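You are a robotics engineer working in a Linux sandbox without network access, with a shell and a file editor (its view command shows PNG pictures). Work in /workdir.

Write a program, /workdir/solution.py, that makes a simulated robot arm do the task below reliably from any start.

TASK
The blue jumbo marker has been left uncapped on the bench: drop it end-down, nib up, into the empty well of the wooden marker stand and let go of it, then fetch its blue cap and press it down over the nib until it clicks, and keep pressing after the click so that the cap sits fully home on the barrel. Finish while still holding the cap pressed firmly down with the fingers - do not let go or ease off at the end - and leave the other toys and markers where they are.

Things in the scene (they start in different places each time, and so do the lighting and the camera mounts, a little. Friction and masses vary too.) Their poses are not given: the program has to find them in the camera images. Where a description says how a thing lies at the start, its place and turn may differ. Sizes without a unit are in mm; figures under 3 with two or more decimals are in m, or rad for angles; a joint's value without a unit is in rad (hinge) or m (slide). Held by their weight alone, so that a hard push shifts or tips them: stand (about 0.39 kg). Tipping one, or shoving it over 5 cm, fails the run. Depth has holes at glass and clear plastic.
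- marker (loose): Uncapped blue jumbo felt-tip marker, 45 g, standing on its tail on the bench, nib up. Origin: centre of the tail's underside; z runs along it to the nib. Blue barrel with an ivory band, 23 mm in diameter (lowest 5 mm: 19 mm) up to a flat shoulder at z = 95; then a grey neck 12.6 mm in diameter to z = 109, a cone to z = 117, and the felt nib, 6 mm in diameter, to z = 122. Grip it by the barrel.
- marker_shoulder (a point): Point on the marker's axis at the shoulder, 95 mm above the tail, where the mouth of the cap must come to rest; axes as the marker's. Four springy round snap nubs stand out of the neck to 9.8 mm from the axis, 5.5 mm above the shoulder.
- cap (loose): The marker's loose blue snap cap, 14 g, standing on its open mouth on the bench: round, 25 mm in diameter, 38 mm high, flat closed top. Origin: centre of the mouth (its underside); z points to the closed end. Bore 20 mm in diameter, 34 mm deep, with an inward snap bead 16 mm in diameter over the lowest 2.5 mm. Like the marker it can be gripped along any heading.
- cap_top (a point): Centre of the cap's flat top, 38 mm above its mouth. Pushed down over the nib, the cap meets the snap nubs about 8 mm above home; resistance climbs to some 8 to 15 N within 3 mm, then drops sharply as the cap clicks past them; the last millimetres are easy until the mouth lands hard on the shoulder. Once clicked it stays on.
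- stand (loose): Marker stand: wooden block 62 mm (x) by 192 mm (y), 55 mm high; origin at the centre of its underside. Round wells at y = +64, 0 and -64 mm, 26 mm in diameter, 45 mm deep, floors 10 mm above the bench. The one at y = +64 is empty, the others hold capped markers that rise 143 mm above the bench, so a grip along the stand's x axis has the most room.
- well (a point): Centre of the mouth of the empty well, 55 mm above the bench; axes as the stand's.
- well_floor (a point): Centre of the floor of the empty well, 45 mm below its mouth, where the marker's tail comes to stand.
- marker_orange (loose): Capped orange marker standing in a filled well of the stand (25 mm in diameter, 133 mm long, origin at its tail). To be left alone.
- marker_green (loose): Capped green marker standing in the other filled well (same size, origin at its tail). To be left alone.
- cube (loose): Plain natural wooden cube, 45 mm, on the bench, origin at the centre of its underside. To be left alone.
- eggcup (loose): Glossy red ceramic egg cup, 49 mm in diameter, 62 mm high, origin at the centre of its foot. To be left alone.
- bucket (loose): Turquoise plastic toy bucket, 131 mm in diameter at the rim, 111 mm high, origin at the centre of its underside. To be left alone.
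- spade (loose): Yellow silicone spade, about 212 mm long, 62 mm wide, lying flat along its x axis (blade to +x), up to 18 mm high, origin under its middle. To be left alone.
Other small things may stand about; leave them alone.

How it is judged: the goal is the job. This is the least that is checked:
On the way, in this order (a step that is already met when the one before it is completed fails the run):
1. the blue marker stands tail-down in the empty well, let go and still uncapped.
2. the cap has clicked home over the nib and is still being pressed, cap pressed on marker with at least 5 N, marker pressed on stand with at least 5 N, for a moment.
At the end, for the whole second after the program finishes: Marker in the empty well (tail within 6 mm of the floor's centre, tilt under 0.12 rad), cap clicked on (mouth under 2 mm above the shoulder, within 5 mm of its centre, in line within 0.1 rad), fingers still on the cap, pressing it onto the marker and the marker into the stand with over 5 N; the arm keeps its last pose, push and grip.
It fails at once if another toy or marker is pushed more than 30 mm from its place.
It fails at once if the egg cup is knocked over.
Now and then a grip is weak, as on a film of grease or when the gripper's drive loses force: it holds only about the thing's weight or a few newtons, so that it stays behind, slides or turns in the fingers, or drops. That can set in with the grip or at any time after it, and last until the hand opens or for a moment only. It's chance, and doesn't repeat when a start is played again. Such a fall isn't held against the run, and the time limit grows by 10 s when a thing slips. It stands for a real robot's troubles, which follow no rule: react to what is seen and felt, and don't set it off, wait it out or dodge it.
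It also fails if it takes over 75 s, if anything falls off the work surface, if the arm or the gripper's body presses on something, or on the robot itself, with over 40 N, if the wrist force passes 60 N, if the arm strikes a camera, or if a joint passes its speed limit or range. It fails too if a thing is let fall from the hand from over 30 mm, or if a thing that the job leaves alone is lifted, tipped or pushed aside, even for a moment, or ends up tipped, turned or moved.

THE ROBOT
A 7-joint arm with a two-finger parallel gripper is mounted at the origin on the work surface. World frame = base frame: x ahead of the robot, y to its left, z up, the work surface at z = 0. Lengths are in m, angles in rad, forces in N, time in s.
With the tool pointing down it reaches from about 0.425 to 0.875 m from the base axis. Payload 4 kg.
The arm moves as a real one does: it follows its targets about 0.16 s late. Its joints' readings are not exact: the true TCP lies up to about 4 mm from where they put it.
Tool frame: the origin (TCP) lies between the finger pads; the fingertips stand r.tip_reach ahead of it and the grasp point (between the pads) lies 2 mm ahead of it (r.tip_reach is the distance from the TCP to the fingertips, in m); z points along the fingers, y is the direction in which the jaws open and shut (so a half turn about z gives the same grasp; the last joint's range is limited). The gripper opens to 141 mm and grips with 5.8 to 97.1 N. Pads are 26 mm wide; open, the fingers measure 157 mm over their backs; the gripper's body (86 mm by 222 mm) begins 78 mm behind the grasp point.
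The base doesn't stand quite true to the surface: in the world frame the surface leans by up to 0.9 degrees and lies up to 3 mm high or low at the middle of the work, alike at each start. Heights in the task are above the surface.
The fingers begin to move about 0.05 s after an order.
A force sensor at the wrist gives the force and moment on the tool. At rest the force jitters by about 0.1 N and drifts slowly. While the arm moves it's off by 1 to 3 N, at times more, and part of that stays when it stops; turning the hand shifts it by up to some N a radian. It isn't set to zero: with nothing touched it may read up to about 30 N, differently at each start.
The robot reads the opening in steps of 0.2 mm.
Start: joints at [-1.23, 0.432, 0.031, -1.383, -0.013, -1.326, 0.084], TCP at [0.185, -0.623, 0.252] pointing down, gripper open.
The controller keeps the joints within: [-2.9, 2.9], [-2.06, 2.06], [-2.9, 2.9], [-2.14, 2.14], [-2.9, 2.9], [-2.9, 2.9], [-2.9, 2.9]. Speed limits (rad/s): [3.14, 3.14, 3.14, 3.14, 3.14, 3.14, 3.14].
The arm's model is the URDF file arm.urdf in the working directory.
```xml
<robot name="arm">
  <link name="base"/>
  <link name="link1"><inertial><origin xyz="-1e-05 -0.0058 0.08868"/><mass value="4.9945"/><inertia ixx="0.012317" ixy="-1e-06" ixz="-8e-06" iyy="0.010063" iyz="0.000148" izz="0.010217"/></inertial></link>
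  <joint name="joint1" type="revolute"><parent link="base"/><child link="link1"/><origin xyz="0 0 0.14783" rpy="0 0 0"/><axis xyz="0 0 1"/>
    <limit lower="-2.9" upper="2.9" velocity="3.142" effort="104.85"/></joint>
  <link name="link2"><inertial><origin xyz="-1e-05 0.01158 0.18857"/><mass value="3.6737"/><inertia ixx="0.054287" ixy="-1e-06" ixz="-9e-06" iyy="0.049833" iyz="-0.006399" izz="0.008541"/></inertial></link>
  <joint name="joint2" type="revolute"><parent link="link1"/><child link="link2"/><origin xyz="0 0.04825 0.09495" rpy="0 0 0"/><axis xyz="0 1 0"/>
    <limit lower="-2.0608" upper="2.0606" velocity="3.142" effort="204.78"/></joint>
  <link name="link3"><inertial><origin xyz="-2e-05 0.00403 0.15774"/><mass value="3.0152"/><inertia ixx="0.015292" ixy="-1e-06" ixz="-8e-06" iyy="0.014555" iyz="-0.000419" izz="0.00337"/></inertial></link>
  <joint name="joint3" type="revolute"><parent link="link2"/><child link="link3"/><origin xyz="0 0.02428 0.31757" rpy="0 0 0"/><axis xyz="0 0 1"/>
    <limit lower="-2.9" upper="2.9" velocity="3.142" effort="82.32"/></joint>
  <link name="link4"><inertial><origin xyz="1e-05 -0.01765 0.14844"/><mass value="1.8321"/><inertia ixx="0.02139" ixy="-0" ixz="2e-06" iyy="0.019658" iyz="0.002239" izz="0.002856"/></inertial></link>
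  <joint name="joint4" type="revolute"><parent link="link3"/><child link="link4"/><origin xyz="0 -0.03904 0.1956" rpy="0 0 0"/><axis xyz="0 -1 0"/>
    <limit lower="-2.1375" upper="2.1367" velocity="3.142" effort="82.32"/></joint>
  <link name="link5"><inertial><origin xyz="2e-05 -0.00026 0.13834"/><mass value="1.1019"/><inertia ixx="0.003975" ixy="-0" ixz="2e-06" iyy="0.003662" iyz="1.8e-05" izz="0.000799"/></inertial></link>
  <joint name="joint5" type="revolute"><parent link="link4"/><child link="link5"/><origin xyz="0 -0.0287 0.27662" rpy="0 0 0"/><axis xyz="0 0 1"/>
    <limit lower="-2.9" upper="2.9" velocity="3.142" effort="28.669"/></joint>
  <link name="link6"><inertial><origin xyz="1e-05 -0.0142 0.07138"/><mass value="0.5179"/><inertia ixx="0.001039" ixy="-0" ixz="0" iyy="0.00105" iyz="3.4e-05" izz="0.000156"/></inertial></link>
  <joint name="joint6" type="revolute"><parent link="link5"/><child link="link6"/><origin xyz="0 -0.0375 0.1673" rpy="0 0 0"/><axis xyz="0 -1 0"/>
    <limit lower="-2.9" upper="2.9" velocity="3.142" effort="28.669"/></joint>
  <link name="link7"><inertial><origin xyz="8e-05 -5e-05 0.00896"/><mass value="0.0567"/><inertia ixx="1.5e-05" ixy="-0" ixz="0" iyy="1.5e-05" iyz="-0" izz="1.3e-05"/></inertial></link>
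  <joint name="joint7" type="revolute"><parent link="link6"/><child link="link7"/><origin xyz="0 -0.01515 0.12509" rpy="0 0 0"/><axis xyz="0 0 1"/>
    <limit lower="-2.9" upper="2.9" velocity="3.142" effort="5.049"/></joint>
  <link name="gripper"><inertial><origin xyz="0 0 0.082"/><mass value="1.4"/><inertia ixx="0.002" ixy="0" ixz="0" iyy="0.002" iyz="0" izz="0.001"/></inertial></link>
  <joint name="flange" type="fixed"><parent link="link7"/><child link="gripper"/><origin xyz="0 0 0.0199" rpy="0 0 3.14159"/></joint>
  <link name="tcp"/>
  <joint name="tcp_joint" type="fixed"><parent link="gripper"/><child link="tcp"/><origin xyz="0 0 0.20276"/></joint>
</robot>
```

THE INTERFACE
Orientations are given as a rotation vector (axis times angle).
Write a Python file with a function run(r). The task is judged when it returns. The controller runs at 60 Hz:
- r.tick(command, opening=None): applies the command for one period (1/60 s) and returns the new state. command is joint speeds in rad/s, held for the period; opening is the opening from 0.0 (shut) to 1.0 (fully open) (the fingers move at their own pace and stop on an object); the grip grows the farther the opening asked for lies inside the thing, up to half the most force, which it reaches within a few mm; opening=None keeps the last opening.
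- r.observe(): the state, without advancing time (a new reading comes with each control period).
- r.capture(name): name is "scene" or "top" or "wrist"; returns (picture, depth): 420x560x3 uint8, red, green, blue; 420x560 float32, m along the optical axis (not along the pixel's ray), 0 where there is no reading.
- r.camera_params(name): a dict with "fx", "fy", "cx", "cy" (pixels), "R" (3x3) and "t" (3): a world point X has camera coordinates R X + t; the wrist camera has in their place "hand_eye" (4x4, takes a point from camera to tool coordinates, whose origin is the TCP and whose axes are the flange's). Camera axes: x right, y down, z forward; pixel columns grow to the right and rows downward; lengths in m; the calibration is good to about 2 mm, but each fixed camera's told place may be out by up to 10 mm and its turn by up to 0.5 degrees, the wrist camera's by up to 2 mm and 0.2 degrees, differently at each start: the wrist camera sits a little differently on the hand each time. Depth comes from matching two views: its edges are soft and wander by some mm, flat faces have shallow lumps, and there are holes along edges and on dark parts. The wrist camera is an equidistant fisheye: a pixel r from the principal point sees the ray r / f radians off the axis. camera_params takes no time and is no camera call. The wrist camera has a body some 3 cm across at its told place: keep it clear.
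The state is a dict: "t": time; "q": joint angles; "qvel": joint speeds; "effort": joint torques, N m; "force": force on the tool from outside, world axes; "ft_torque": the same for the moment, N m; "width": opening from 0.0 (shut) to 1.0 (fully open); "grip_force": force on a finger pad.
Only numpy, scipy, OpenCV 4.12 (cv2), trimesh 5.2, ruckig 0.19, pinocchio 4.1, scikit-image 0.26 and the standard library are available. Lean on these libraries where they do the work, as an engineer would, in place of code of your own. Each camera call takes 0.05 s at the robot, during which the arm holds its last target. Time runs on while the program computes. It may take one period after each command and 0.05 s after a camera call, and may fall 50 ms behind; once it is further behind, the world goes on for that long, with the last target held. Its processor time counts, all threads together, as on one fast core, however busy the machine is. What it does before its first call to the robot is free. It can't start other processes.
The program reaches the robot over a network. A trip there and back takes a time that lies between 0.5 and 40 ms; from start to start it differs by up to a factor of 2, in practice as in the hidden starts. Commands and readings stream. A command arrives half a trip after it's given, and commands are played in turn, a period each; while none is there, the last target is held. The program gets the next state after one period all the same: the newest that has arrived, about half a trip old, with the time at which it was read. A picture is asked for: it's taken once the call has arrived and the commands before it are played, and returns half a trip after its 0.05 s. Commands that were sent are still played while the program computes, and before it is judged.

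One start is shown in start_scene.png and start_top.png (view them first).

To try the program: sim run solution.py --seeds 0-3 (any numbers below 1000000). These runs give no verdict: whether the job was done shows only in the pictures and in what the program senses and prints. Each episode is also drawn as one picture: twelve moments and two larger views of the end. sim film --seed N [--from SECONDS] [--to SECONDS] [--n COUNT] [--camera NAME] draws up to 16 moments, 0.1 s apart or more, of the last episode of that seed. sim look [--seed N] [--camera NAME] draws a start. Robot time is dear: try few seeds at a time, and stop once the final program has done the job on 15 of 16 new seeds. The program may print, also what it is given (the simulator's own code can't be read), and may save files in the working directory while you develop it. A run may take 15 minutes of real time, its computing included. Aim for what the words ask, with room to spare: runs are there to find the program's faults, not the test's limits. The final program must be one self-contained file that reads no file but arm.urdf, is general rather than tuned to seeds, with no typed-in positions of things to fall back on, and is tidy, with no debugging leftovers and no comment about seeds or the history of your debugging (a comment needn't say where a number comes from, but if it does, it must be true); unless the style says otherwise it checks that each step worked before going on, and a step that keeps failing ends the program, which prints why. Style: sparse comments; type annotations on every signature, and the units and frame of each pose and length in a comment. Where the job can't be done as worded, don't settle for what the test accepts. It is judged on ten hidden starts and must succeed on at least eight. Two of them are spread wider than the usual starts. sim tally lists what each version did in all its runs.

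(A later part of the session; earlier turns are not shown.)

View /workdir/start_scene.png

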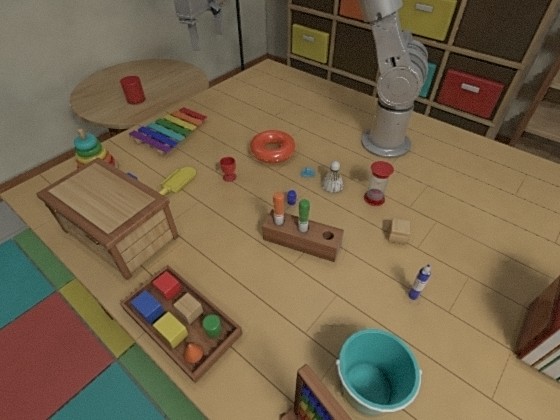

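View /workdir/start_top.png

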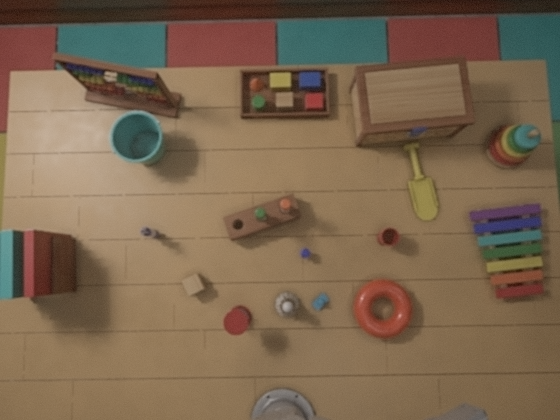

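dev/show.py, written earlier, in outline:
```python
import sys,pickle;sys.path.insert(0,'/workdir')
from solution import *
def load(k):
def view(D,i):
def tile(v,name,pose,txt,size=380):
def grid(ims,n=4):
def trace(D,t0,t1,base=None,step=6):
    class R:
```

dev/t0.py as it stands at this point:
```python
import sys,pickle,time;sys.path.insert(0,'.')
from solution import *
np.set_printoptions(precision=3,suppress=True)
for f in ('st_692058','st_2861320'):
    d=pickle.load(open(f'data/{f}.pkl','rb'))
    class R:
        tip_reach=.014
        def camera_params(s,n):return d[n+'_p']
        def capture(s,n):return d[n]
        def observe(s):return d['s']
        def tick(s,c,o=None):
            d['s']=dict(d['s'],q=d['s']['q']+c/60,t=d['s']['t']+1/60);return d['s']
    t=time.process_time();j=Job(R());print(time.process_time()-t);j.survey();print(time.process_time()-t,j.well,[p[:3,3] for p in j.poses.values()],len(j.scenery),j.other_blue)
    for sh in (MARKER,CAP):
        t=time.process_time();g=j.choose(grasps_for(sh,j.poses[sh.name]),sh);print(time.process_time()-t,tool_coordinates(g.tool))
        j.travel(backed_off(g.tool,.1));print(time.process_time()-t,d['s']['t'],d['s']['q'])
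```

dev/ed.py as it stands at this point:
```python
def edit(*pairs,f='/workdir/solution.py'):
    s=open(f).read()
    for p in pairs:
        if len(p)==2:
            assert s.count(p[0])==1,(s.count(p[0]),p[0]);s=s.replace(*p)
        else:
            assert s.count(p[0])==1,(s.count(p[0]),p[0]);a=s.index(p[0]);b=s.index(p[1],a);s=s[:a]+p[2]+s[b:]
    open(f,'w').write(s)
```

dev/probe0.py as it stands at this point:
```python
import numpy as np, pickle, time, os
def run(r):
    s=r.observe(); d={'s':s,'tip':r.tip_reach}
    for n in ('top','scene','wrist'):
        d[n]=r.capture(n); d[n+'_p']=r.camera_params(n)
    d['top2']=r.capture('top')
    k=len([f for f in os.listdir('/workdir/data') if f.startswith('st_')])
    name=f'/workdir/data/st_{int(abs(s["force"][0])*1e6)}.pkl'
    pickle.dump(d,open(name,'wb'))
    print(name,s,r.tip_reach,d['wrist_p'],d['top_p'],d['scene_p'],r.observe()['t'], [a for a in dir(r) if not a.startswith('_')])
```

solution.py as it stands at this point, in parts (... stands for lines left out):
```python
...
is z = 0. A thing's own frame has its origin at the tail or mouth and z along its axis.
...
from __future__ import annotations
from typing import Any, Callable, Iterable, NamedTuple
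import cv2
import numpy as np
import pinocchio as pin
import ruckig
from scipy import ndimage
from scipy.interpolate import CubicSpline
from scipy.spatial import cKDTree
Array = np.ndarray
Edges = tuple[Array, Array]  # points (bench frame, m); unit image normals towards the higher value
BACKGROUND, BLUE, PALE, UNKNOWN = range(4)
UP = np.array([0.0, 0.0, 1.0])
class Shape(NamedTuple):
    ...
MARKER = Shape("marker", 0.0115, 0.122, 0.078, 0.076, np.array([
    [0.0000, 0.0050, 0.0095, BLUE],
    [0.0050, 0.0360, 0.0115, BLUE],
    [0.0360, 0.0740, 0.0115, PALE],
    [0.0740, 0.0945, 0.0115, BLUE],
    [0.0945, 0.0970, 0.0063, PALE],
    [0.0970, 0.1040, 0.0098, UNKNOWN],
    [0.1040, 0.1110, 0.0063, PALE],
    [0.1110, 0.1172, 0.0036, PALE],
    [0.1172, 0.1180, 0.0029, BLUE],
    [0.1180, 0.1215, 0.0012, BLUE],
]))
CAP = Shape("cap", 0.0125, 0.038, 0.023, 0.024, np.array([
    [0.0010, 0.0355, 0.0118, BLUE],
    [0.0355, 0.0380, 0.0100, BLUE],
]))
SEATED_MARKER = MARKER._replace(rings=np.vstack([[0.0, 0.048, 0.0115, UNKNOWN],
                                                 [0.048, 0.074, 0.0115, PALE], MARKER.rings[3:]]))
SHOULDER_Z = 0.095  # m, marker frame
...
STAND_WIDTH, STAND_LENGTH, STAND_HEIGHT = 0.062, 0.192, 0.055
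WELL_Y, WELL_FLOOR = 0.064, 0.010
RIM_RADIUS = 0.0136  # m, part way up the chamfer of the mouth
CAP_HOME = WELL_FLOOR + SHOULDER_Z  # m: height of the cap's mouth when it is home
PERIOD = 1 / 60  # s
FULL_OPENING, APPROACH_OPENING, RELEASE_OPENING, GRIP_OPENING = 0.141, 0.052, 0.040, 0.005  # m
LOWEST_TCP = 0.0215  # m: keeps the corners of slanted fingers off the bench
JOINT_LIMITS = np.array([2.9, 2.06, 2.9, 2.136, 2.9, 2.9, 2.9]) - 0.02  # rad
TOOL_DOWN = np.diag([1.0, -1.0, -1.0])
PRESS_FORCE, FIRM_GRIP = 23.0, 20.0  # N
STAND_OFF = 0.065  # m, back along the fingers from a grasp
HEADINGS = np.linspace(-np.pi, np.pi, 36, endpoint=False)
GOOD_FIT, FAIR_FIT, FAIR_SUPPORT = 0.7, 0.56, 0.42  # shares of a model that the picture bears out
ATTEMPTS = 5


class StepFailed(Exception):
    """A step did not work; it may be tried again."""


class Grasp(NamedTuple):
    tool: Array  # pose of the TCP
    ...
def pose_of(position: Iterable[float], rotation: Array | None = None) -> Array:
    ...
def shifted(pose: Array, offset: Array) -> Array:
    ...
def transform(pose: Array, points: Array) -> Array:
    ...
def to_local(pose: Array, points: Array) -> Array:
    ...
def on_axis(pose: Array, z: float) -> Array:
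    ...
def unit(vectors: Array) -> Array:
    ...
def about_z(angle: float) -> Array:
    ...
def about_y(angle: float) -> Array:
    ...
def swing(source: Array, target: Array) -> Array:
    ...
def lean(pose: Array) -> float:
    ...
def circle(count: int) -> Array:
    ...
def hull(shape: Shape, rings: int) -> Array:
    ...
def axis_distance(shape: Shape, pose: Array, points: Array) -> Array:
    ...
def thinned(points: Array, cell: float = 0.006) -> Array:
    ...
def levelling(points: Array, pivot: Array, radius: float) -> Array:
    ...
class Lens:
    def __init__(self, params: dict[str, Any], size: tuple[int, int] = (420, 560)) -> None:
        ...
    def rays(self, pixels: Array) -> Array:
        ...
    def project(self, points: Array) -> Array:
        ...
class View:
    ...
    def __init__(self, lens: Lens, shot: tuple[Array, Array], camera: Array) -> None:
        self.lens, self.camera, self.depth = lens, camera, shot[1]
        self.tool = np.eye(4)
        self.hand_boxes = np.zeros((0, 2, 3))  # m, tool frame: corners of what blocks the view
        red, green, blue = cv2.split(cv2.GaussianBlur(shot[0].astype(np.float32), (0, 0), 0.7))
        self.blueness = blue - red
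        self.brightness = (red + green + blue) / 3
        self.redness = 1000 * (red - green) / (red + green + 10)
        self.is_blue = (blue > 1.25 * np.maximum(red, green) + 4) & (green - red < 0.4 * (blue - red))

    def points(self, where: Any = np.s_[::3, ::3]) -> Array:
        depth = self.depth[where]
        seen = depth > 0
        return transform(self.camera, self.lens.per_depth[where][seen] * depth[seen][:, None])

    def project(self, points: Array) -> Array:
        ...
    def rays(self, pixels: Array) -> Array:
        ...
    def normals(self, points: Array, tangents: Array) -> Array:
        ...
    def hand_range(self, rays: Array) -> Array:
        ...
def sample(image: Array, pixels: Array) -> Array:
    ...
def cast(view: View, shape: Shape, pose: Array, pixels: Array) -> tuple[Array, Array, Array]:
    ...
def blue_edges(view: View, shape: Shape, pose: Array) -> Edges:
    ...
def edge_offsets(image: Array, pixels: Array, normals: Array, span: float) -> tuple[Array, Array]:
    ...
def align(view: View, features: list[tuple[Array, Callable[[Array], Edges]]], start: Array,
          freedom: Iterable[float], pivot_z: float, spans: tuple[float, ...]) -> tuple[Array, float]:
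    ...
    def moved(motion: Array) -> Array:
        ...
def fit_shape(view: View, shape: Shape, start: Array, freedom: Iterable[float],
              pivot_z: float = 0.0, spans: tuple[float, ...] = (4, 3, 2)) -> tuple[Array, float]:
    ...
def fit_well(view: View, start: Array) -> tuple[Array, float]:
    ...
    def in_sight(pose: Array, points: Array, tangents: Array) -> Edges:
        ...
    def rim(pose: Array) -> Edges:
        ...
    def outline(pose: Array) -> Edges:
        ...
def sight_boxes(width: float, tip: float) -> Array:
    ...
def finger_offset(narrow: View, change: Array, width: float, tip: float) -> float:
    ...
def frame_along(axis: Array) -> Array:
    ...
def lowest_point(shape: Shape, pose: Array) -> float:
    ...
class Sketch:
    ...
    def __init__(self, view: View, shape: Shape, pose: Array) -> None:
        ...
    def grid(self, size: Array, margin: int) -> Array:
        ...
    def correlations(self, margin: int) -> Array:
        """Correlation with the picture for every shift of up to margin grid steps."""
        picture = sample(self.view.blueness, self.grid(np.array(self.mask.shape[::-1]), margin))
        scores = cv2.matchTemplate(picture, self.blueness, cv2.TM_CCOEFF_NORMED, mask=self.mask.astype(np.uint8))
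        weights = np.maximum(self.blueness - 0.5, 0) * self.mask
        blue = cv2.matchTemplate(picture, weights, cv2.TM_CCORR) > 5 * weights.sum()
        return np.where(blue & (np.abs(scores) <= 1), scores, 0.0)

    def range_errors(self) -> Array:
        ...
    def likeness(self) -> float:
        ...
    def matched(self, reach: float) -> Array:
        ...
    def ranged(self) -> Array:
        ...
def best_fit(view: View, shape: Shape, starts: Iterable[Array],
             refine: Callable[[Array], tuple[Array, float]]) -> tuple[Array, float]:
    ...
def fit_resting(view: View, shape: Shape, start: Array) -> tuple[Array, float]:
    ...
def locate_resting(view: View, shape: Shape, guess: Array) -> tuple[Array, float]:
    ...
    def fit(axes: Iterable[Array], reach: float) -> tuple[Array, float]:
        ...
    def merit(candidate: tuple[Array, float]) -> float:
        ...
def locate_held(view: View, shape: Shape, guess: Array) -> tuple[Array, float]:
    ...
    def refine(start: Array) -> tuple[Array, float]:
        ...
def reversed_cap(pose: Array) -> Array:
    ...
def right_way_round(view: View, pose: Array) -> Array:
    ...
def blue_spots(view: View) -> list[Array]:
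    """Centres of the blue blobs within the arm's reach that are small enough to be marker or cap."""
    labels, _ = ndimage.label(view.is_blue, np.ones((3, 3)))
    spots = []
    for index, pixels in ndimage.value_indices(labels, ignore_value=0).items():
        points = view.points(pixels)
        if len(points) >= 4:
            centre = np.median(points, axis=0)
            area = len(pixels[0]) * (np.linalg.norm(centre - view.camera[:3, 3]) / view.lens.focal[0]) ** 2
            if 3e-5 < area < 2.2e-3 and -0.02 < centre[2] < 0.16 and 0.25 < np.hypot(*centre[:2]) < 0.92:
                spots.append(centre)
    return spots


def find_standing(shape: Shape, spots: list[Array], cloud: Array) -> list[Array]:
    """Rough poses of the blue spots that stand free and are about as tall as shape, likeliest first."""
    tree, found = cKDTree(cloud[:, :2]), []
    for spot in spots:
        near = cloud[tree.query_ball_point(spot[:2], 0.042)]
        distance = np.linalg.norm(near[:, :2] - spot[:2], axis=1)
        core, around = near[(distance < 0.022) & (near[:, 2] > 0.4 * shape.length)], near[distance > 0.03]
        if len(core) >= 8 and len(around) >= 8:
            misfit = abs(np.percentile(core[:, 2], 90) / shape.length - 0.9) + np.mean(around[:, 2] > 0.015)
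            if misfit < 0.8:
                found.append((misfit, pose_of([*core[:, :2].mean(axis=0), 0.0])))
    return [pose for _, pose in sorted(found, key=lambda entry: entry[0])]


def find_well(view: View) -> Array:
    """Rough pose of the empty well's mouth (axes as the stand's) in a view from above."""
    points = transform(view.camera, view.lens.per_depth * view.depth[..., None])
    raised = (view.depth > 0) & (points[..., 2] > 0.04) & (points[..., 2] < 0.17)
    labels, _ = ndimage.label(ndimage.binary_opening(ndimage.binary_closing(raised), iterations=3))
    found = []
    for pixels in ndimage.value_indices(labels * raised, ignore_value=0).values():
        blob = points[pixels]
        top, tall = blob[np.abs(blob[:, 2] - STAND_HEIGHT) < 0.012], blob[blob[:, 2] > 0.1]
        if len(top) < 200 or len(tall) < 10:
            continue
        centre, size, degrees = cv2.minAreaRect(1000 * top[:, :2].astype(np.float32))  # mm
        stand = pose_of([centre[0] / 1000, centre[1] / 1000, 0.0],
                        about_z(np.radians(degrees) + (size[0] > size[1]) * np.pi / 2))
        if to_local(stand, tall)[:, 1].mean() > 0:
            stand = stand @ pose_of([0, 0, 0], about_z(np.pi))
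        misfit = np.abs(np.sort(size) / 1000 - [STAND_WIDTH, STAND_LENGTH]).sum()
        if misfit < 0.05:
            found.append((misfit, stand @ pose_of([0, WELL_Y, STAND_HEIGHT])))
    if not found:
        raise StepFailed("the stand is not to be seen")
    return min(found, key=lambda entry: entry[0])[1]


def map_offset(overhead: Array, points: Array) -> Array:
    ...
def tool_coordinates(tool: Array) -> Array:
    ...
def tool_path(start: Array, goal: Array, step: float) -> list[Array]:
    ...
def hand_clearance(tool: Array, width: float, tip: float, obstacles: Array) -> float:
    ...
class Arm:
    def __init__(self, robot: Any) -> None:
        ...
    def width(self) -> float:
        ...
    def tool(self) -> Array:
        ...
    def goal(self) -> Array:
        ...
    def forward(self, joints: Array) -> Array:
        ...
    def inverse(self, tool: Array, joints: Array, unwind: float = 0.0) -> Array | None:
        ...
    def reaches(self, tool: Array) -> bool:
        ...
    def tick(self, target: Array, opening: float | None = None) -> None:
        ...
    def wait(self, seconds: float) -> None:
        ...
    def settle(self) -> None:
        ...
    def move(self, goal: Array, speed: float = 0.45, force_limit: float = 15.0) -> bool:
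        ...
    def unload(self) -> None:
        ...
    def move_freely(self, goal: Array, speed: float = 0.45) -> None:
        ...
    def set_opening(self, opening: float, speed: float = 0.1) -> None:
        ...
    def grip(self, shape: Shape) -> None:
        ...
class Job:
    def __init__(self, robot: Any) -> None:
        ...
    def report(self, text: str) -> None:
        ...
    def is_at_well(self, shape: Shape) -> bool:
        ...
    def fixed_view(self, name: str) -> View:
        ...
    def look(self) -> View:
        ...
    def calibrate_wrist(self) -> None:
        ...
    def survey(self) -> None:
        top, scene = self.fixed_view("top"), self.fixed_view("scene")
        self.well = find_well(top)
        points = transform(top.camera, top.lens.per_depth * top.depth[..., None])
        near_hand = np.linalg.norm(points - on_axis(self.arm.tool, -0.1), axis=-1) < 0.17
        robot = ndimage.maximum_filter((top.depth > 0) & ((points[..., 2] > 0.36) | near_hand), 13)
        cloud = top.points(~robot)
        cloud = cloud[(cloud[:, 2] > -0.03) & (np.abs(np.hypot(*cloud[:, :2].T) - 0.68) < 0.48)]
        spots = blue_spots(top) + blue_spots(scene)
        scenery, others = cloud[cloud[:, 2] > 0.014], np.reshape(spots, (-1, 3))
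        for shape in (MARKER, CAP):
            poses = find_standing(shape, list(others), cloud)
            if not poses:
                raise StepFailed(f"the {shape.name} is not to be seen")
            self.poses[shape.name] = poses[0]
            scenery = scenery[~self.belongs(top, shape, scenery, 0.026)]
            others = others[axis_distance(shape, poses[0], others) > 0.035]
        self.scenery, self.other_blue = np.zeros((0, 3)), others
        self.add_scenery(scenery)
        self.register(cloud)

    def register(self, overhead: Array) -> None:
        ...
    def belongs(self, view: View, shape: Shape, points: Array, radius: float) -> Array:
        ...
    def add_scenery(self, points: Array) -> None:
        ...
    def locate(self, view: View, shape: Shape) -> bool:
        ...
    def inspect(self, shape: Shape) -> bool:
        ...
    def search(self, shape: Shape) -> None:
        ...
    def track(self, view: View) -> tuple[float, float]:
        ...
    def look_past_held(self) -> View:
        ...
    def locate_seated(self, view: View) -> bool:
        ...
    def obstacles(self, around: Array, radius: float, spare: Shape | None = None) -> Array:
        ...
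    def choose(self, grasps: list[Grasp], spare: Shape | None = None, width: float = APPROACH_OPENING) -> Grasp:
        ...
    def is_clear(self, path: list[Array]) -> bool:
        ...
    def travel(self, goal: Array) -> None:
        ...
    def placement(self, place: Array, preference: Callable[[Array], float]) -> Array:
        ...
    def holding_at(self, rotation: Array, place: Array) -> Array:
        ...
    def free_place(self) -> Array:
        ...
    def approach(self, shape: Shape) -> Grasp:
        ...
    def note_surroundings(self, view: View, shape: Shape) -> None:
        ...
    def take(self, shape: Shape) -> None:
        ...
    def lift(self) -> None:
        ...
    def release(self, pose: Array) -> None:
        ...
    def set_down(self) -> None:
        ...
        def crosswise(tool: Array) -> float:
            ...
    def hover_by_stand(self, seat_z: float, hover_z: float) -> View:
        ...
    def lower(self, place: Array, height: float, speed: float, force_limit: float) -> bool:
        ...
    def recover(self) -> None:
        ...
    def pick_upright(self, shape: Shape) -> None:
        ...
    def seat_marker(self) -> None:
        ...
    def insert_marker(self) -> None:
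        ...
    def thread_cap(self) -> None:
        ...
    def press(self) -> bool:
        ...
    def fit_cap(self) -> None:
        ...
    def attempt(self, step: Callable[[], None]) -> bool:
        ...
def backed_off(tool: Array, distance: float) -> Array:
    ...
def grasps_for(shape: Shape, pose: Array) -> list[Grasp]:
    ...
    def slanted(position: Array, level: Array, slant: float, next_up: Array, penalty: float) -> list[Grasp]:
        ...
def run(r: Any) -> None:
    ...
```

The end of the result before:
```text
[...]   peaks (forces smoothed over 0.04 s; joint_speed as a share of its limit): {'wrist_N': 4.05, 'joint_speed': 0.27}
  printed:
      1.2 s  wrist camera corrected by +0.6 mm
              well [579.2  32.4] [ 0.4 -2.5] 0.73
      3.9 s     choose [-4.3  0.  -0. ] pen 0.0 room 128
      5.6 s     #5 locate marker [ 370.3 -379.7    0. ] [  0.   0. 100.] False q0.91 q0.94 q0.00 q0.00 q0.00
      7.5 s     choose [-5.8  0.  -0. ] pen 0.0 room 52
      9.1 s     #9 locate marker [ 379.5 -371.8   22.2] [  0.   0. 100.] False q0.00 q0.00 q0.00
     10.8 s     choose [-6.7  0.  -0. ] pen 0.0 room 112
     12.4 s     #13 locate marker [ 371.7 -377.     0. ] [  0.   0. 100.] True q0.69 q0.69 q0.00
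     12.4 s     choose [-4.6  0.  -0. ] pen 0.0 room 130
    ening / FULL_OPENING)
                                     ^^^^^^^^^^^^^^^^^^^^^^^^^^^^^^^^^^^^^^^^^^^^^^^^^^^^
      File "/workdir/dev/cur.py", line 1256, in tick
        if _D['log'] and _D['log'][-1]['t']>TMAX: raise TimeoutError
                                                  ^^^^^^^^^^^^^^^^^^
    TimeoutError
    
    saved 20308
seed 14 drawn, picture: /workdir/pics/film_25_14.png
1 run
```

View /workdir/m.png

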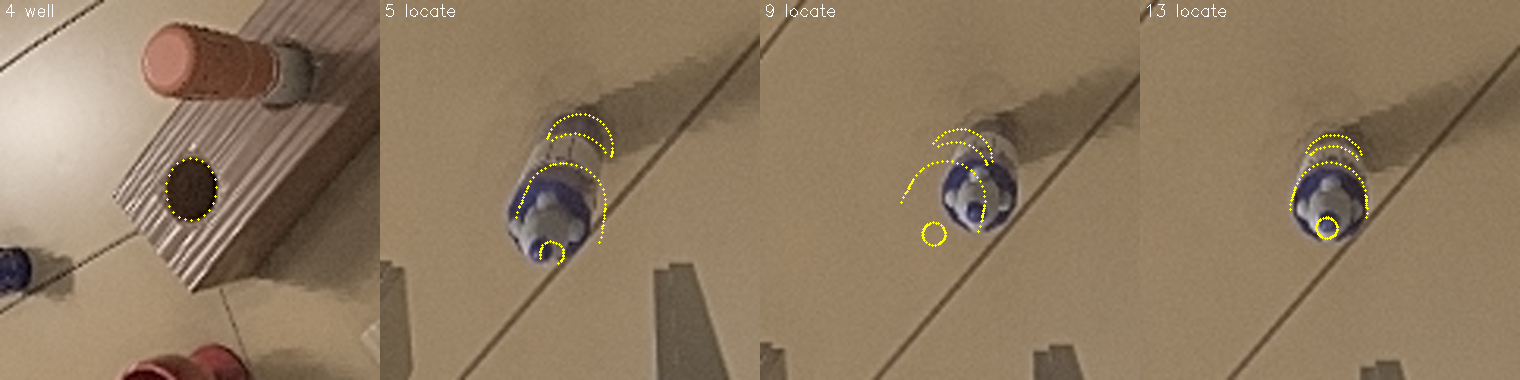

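```bash
cd /workdir; cat > dev/probe0.py <<'E'
import numpy as np, pickle
def run(r):
    s=r.observe(); d={'s':s}
    for n in ('top','scene'): d[n]=r.capture(n)
    for n in ('top','scene','wrist'): d[n+'_p']=r.camera_params(n)
    name=f'/workdir/data/st_{int(abs(s["force"][0])*1e6)}.pkl'
    pickle.dump(d,open(name,'wb'));print(name)
E
sim run dev/probe0.py --seeds 14-49 > st.txt; cat > dev/t0.py <<'E'
from show import *
import re
ims=[]
Job.register=lambda s,c:None
import solution
for seed,f in re.findall(r'seed (\d+): ran.*?(data/st_\d+.pkl)',open('st.txt').read(),re.S):
    d=pickle.load(open(f,'rb'))
    class R:
        tip_reach=.014
        def camera_params(s,n):return d[n+'_p']
        def capture(s,n):return d[n]
        def observe(s):return d['s']
    j=Job(R());im=d['top'][0][...,::-1].copy();v=j.fixed_view('top');sc=j.fixed_view('scene');o=''
    try:
        j.survey()
        for sh,c in ((MARKER,(0,255,255)),(CAP,(0,255,0))):
            p=j.poses[sh.name];cv2.circle(im,tuple(v.project(on_axis(p,sh.length*.7)).astype(int)),13,c,1)
            o+=f' | {sh.name} r{np.hypot(*p[:2,3]):.2f} '+'/'.join(str(sum(axis_distance(sh,p,s)<.035 for s in blue_spots(w))) for w in (v,sc))
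            g=j.choose(grasps_for(sh,p),sh);o+=f' pen {g.penalty:.1f} room {1e3*hand_clearance(g.tool,.052,.014,j.obstacles(g.tool[:3,3],.27,sh)):.0f}'
            if sh is MARKER: j.poses['marker']=pose_of([*j.well[:2,3],.01])
        cv2.circle(im,tuple(v.project(j.well[:3,3]).astype(int)),10,(255,255,255),1);o+=f' well r{np.hypot(*j.well[:2,3]):.2f}'
    except StepFailed as e:o+=' FAIL '+str(e)
    print(seed,o);im=im[80:360,90:490].copy();cv2.putText(im,seed,(4,18),0,.7,(255,255,255),2);ims.append(cv2.resize(im,None,fx=.8,fy=.8,interpolation=cv2.INTER_AREA))
grid(ims,6)
E
python dev/t0.py
```

View /workdir/m.png

```text
14  | marker r0.53 0/2 pen 0.0 room 125 | cap r0.63 1/1 pen 0.0 room 35 well r0.58
15  | marker r0.47 0/2 pen 0.0 room 33 | cap r0.47 1/1 pen 1.5 room 37 well r0.72
16  | marker r0.63 0/1 pen 0.0 room 50 | cap r0.47 1/1 pen 1.5 room 65 well r0.60
17  | marker r0.50 0/2 pen 0.0 room 80 | cap r0.41 1/1 pen 2.7 room 19 well r0.60
18  | marker r0.51 0/2 pen 0.0 room 149 | cap r0.72 1/1 pen 1.5 room 17 well r0.72
19  | marker r0.48 0/2 pen 0.0 room 79 | cap r0.47 1/1 pen 1.5 room 84 well r0.72
20  | marker r0.45 0/2 pen 1.5 room 60 | cap r0.44 1/1 pen 1.5 room 57 well r0.59
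21  | marker r0.56 0/2 pen 0.0 room 29 | cap r0.59 1/1 pen 0.0 room 79 well r0.60
22  FAIL the marker is not to be seen
23  | marker r0.56 0/1 pen 0.0 room 97 | cap r0.44 1/1 pen 1.5 room 17 well r0.70
24  | marker r0.50 0/2 pen 0.0 room 44 | cap r0.53 1/1 pen 0.0 room 18 well r0.59
25  | marker r0.51 0/2 pen 0.0 room 19 | cap r0.48 1/1 pen 0.0 room 60 well r0.57
26  | marker r0.49 0/2 pen 0.0 room 74 | cap r0.59 1/1 pen 0.0 room 51 well r0.64
27  | marker r0.50 0/2 pen 0.0 room 40 | cap r0.48 1/1 pen 0.0 room 68 well r0.65
28  | marker r0.55 0/1 pen 0.0 room 49 | cap r0.54 1/1 pen 0.0 room 84 well r0.71
29  | marker r0.60 0/2 pen 0.0 room 82 | cap r0.55 1/1 pen 0.0 room 42 well r0.71
30  | marker r0.51 0/2 pen 0.0 room 50 | cap r0.58 1/1 pen 0.0 room 32 well r0.61
31  | marker r0.48 0/2 pen 0.0 room 118 | cap r0.58 1/1 pen 0.0 room 125 well r0.73
32  | marker r0.57 0/2 pen 0.0 room 94 | cap r0.64 1/1 pen 0.0 room 57 well r0.68
33  | marker r0.57 0/2 pen 0.0 room 110 | cap r0.49 1/1 pen 0.0 room 22 well r0.59
34  FAIL the marker is not to be seen
35  | marker r0.57 0/2 pen 0.0 room 43 | cap r0.59 1/1 pen 0.0 room 21 well r0.61
36  | marker r0.66 0/2 pen 0.0 room 81 | cap r0.43 1/1 pen 1.5 room 47 well r0.67
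37  FAIL the marker is not to be seen
38  | marker r0.58 0/2 pen 0.0 room 22 | cap r0.70 1/1 pen 0.0 room 24 well r0.56
39  | marker r0.54 0/2 pen 0.0 room 79 | cap r0.43 1/1 pen 1.5 room 95 well r0.67
40  FAIL the marker is not to be seen
41  | marker r0.44 0/1 pen 1.5 room 165 | cap r0.45 1/1 pen 1.5 room 37 well r0.56
42  | marker r0.59 0/1 pen 0.0 room 23 | cap r0.56 1/1 pen 0.0 room 111 well r0.56
43  | marker r0.59 0/2 pen 0.0 room 24 | cap r0.56 1/1 pen 0.0 room 27 well r0.63
44  | marker r0.59 0/2 pen 0.0 room 82 | cap r0.61 1/1 pen 0.0 room 64 well r0.54
45  | marker r0.53 0/1 pen 0.0 room 94 | cap r0.60 1/1 pen 0.0 room 65 well r0.67
46  | marker r0.49 0/2 pen 0.0 room 84 | cap r0.54 1/1 pen 0.0 room 60 well r0.65
47  | marker r0.50 0/2 pen 0.0 room 38 | cap r0.60 1/1 pen 0.0 room 33 well r0.64
48  FAIL the marker is not to be seen
49  | marker r0.58 0/2 pen 0.0 room 17 | cap r0.49 1/1 pen 0.0 room 55 well r0.63
```

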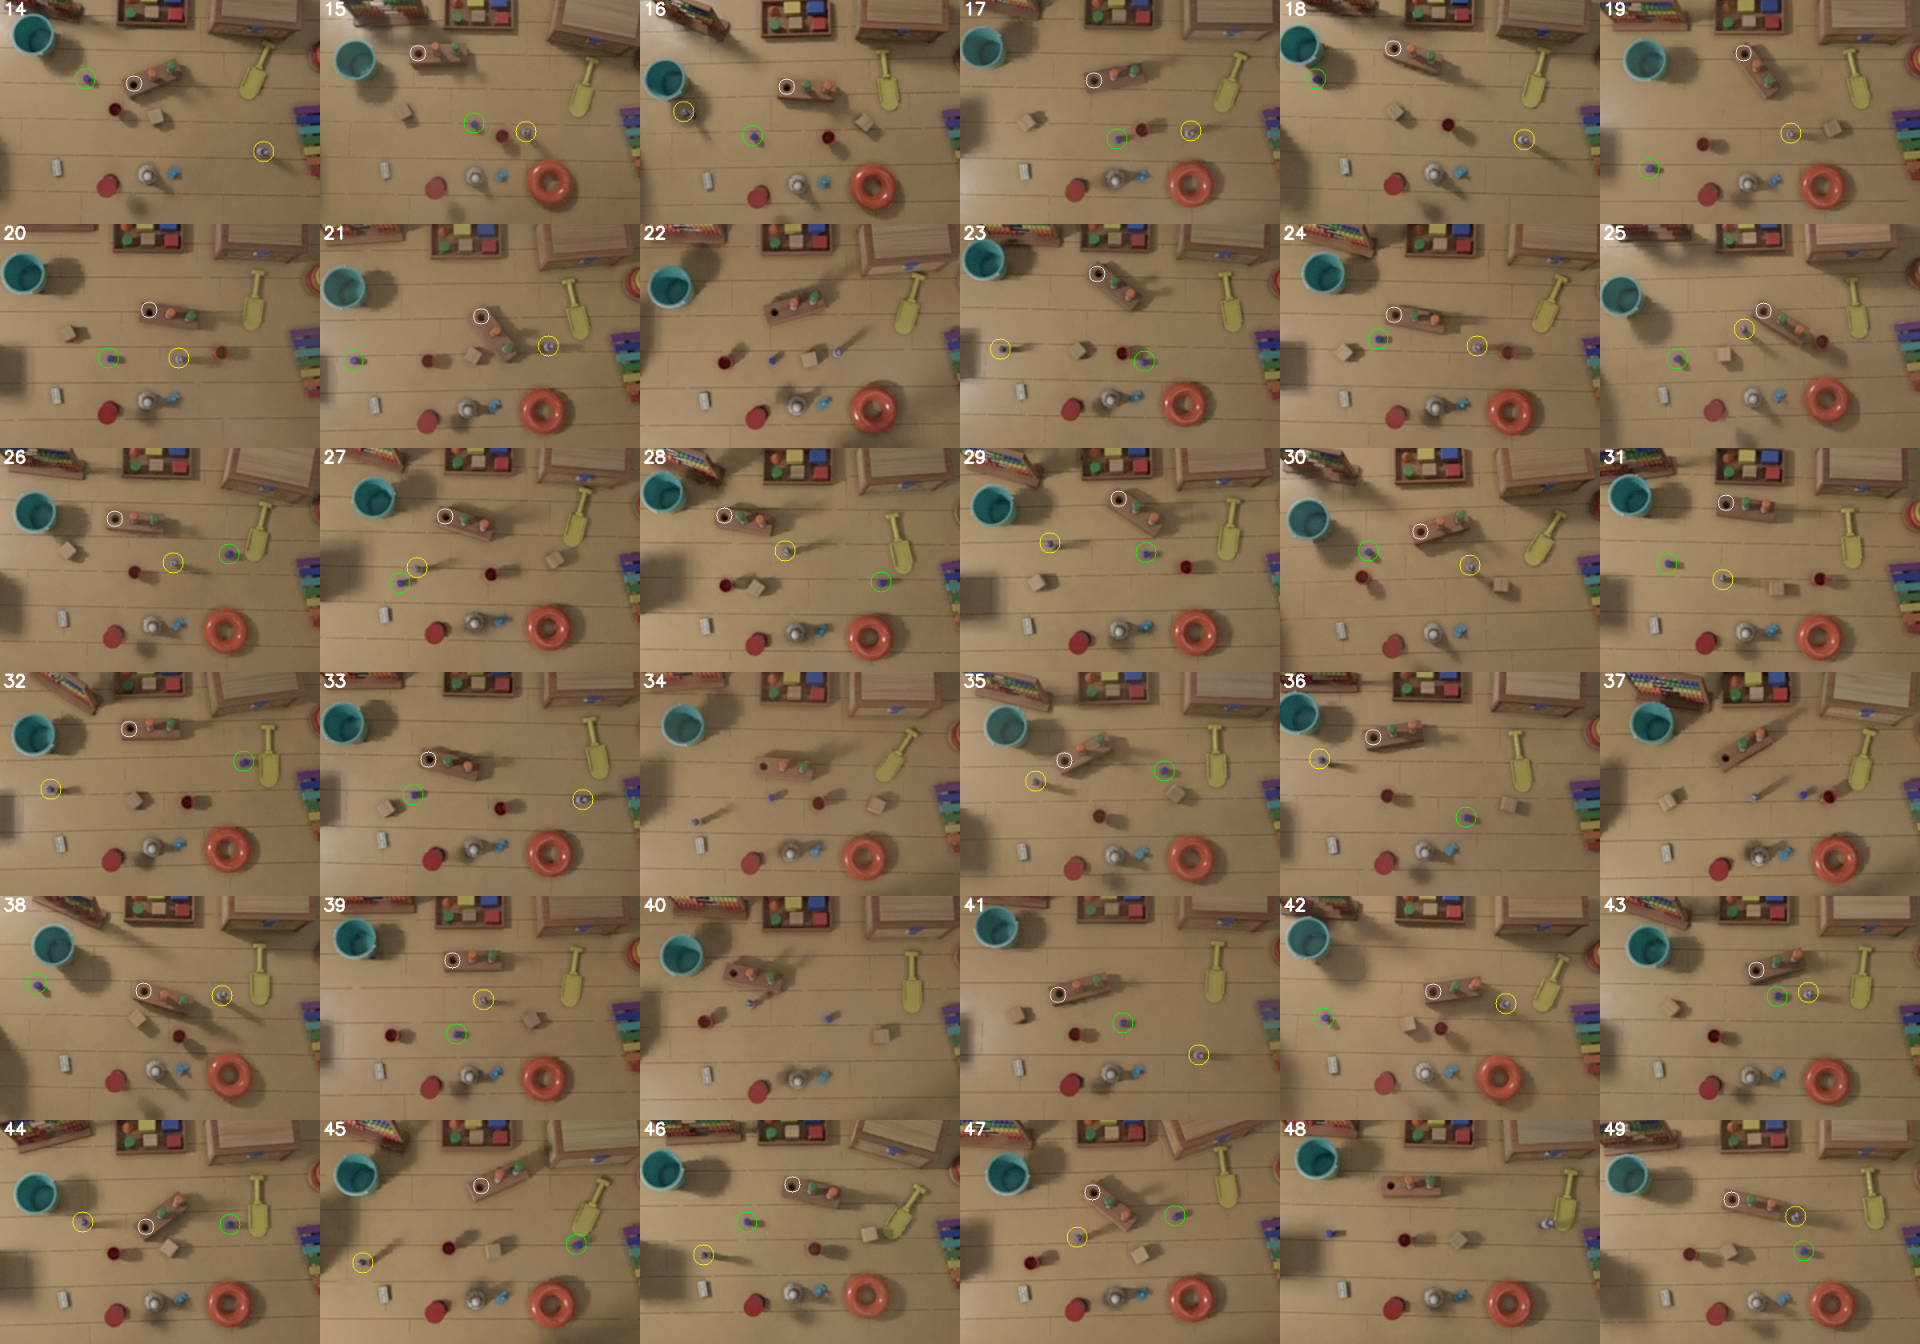

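```bash
cd /workdir; cat > dev/e7.py <<'E'
from ed import edit
edit(
('def find_standing','def find_well','''def find_standing(view: View, shape: Shape) -> Array:
    """Rough pose of the slim, bluish peak in a view from above that is most like the standing shape."""
    points, seen = view.point_image(), view.depth > 0
    heights = ndimage.median_filter(np.where(seen, points[..., 2], 0.0), 3)
    in_reach = np.abs(np.hypot(points[..., 0], points[..., 1]) - 0.62) < 0.28
    peaks = (heights == ndimage.maximum_filter(heights, 9)) & (np.abs(heights / shape.length - 0.9) < 0.45)
    found = []
    for row, column in np.argwhere(peaks & in_reach):
        window = np.s_[max(row - 14, 0):row + 15, max(column - 14, 0):column + 15]
        labels, _ = ndimage.label(heights[window] > 0.7 * heights[row, column])
        top = (labels == labels[min(row, 14), min(column, 14)]) & seen[window]
        radius = np.sqrt(top.sum() / np.pi) * view.depth[row, column] / view.lens.focal[0]
        if top.sum() >= 6 and 0 < radius < 0.022:
            misfit = (abs(heights[row, column] / shape.length - 0.9) + 40 * abs(radius - 0.011)
                      - min(view.tint[window][top].max(), 20) / 40)
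            found.append((misfit, pose_of([*points[window][top][:, :2].mean(axis=0), 0.0])))
    if DEBUG: print('  ',shape.name,np.sort([f[0] for f in found])[:3],end='')
    if not found:
        raise StepFailed(f"the {shape.name} is not to be seen")
    return min(found, key=lambda entry: entry[0])[1]


'''),
('    points = transform(view.camera, view.lens.per_depth * view.depth[..., None])\n','    points = view.point_image()\n'),
('        points = transform(top.camera, top.lens.per_depth * top.depth[..., None])\n','        points = top.point_image()\n'),
('    def points(self, where','''    def point_image(self) -> Array:
        return transform(self.camera, self.lens.per_depth * self.depth[..., None])

    def points(self, where'''),
('        self.is_blue = (blue > 1.25 * np.maximum(red, green) + 4) & (green - red < 0.4 * (blue - red))\n',
 '        self.tint = blue - np.maximum(red, 3 * green - 2 * red)  # above 0 for deep blue, not for turquoise\n'),
('ndimage.label(view.is_blue,','ndimage.label(view.tint > 6,'),
('''        spots = blue_spots(top) + blue_spots(scene)''','''        self.scenery, self.other_blue = np.zeros''','''        scenery, others = cloud[cloud[:, 2] > 0.014], np.reshape(blue_spots(top), (-1, 3))
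        for shape in (MARKER, CAP):
            self.poses[shape.name] = find_standing(top, shape)
            scenery = scenery[~self.belongs(top, shape, scenery, 0.026)]
            others = others[axis_distance(shape, self.poses[shape.name], others) > 0.035]
'''),
('        top, scene = self.fixed_view("top"), self.fixed_view("scene")','        top = self.fixed_view("top")'),
('> 5 * weights.sum()','> -18 * weights.sum()'),
('ATTEMPTS = 5\n','ATTEMPTS = 5\nDEBUG=1\n'),
)
E
python dev/e7.py; python dev/t0.py; sed -i '/DEBUG/d' solution.py
```

View /workdir/m.png

```text
   marker [-0.4   0.75  0.76]   cap [-0.29 -0.29  0.25]14  | marker r0.53 1/2 pen 0.0 room 124 | cap r0.63 1/1 pen 0.0 room 35 well r0.58
   marker [0.18 0.79 0.79]   cap [-0.31 -0.03  1.01]15  | marker r0.47 0/2 pen 0.0 room 33 | cap r0.47 1/1 pen 1.5 room 37 well r0.72
   marker [-0.13 -0.13 -0.13]   cap [-0.43 -0.43  0.09]16  | marker r0.62 1/2 pen 0.0 room 57 | cap r0.47 1/1 pen 1.5 room 65 well r0.60
   marker [0.05 0.05 0.8 ]   cap [-0.36 -0.36  0.04]17  | marker r0.50 0/2 pen 0.0 room 76 | cap r0.41 1/1 pen 2.7 room 18 well r0.60
   marker [-0.22 -0.22 -0.22]   cap [-0.44 -0.44  0.03]18  | marker r0.51 1/2 pen 0.0 room 149 | cap r0.72 1/1 pen 1.5 room 17 well r0.72
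   marker [0.07 0.07 0.88]   cap [-0.37 -0.37 -0.37]19  | marker r0.48 0/2 pen 0.0 room 78 | cap r0.46 1/1 pen 1.5 room 83 well r0.72
   marker [0.12 0.13 0.71]   cap [-0.39 -0.39 -0.39]20  | marker r0.45 0/2 pen 1.5 room 59 | cap r0.44 1/1 pen 1.5 room 57 well r0.59
   marker [-0.23 -0.23  0.78]   cap [-0.36 -0.35 -0.35]21  | marker r0.56 1/2 pen 0.0 room 29 | cap r0.59 1/1 pen 0.0 room 79 well r0.60
   marker [0.03 0.55 0.57]   cap [-0.39 -0.39  0.05]22  | marker r0.48 1/2 pen 0.0 room 42 | cap r0.44 1/1 pen 1.5 room 36 well r0.59
   marker [0.17 0.17 0.96]   cap [-0.32 -0.32  0.07]23  | marker r0.55 0/2 pen 0.0 room 101 | cap r0.44 1/1 pen 1.5 room 17 well r0.70
   marker [0.24 0.24 0.91]   cap [-0.29 -0.29  0.2 ]24  | marker r0.49 0/2 pen 0.0 room 44 | cap r0.53 1/1 pen 0.0 room 23 well r0.59
   marker [0.38 0.38 0.8 ]   cap [-0.4   0.98  0.98]25  | marker r0.51 0/2 pen 0.0 room 19 | cap r0.48 1/1 pen 0.0 room 59 well r0.57
   marker [0.27 0.27 0.8 ]   cap [-0.39  0.26  0.87]26  | marker r0.49 0/2 pen 0.0 room 75 | cap r0.58 1/1 pen 0.0 room 52 well r0.64
   marker [0.21 0.21 0.21]   cap [-0.33 -0.06 -0.06]27  | marker r0.50 0/2 pen 0.0 room 40 | cap r0.48 1/1 pen 0.0 room 69 well r0.65
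   marker [0.05 1.11 1.11]   cap [-0.4   0.19  0.28]28  | marker r0.55 0/2 pen 0.0 room 48 | cap r0.54 1/1 pen 0.0 room 83 well r0.71
   marker [0.19 0.2  1.01]   cap [-0.28  0.27  1.31]29  | marker r0.60 0/2 pen 0.0 room 81 | cap r0.55 1/1 pen 0.0 room 42 well r0.71
   marker [0.04 0.04 0.82]   cap [-0.35  0.29  0.84]30  | marker r0.51 0/2 pen 0.0 room 51 | cap r0.59 1/1 pen 0.0 room 33 well r0.61
   marker [0.26 0.26 0.91]   cap [-0.37  1.11  1.2 ]31  | marker r0.47 0/2 pen 0.0 room 117 | cap r0.58 1/1 pen 0.0 room 125 well r0.73
   marker [-0.02 -0.02  0.89]   cap [-0.4  -0.4   0.04]32  | marker r0.57 0/2 pen 0.0 room 93 | cap r0.64 1/1 pen 0.0 room 59 well r0.68
   marker [-0.28 -0.28  0.92]   cap [-0.44  0.25  1.23]33  | marker r0.57 1/2 pen 0.0 room 110 | cap r0.49 1/1 pen 0.0 room 23 well r0.59
   marker [0.53 0.82 0.82]   cap [-0.37  1.13  1.13]34  | marker r0.47 0/1 pen 0.0 room 62 | cap r0.47 1/1 pen 1.5 room 22 well r0.58
   marker [0.41 0.8  0.81]   cap [-0.41 -0.41  0.26]35  | marker r0.57 0/2 pen 0.0 room 44 | cap r0.59 1/1 pen 0.0 room 20 well r0.61
   marker [0.09 0.1  0.94]   cap [-0.45 -0.45 -0.45]36  | marker r0.65 0/2 pen 0.0 room 84 | cap r0.43 1/1 pen 1.5 room 47 well r0.67
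   marker [0.07 0.07 0.93]   cap [-0.3   1.35  1.38]37  | marker r0.49 0/2 pen 0.0 room 103 | cap r0.52 1/1 pen 0.0 room 16 well r0.63
   marker [0.11 0.9  0.91]   cap [-0.36  0.77  1.35]38  | marker r0.58 0/2 pen 0.0 room 22 | cap r0.69 1/1 pen 0.0 room 25 well r0.56
   marker [0.2  0.2  0.77]   cap [-0.3  -0.3   1.03]39  | marker r0.54 0/2 pen 0.0 room 83 | cap r0.43 1/1 pen 1.5 room 95 well r0.67
   marker [0.3  0.3  0.89]   cap [-0.39 -0.39 -0.39]40  | marker r0.55 0/2 pen 0.0 room 16 | cap r0.49 1/1 pen 0.0 room 80 well r0.66
   marker [0.04 0.78 0.87]   cap [-0.28 -0.28  0.58]41  | marker r0.44 0/2 pen 1.5 room 165 | cap r0.45 1/1 pen 1.5 room 37 well r0.56
   marker [-0.11  0.78  0.84]   cap [-0.44  1.1   1.23]42  | marker r0.58 1/1 pen 0.0 room 23 | cap r0.56 1/1 pen 0.0 room 113 well r0.56
   marker [0.1  0.76 0.81]   cap [-0.39 -0.39 -0.04]43  | marker r0.59 1/2 pen 0.0 room 25 | cap r0.56 1/1 pen 0.0 room 26 well r0.63
   marker [0.08 0.08 0.9 ]   cap [-0.39  0.03  0.73]44  | marker r0.59 0/2 pen 0.0 room 82 | cap r0.61 1/1 pen 0.0 room 62 well r0.54
   marker [0.12 0.92 1.07]   cap [-0.44  0.39  0.4 ]45  | marker r0.53 0/2 pen 0.0 room 92 | cap r0.59 1/1 pen 0.0 room 66 well r0.67
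   marker [0.18 0.18 0.91]   cap [-0.47 -0.47 -0.47]46  | marker r0.49 0/2 pen 0.0 room 83 | cap r0.54 1/1 pen 0.0 room 61 well r0.65
   marker [0.19 0.19 0.56]   cap [-0.43  0.77  0.78]47  | marker r0.50 0/2 pen 0.0 room 39 | cap r0.60 1/1 pen 0.0 room 33 well r0.64
   marker [-0.39 -0.39  0.96]   cap [-0.4   0.02  0.03]48  | marker r0.66 1/2 pen 0.0 room 106 | cap r0.59 1/1 pen 0.0 room 88 well r0.67
   marker [-0.09  0.96  1.08]   cap [-0.41 -0.41  0.28]49  | marker r0.58 0/2 pen 0.0 room 18 | cap r0.49 1/1 pen 0.0 room 55 well r0.63
```

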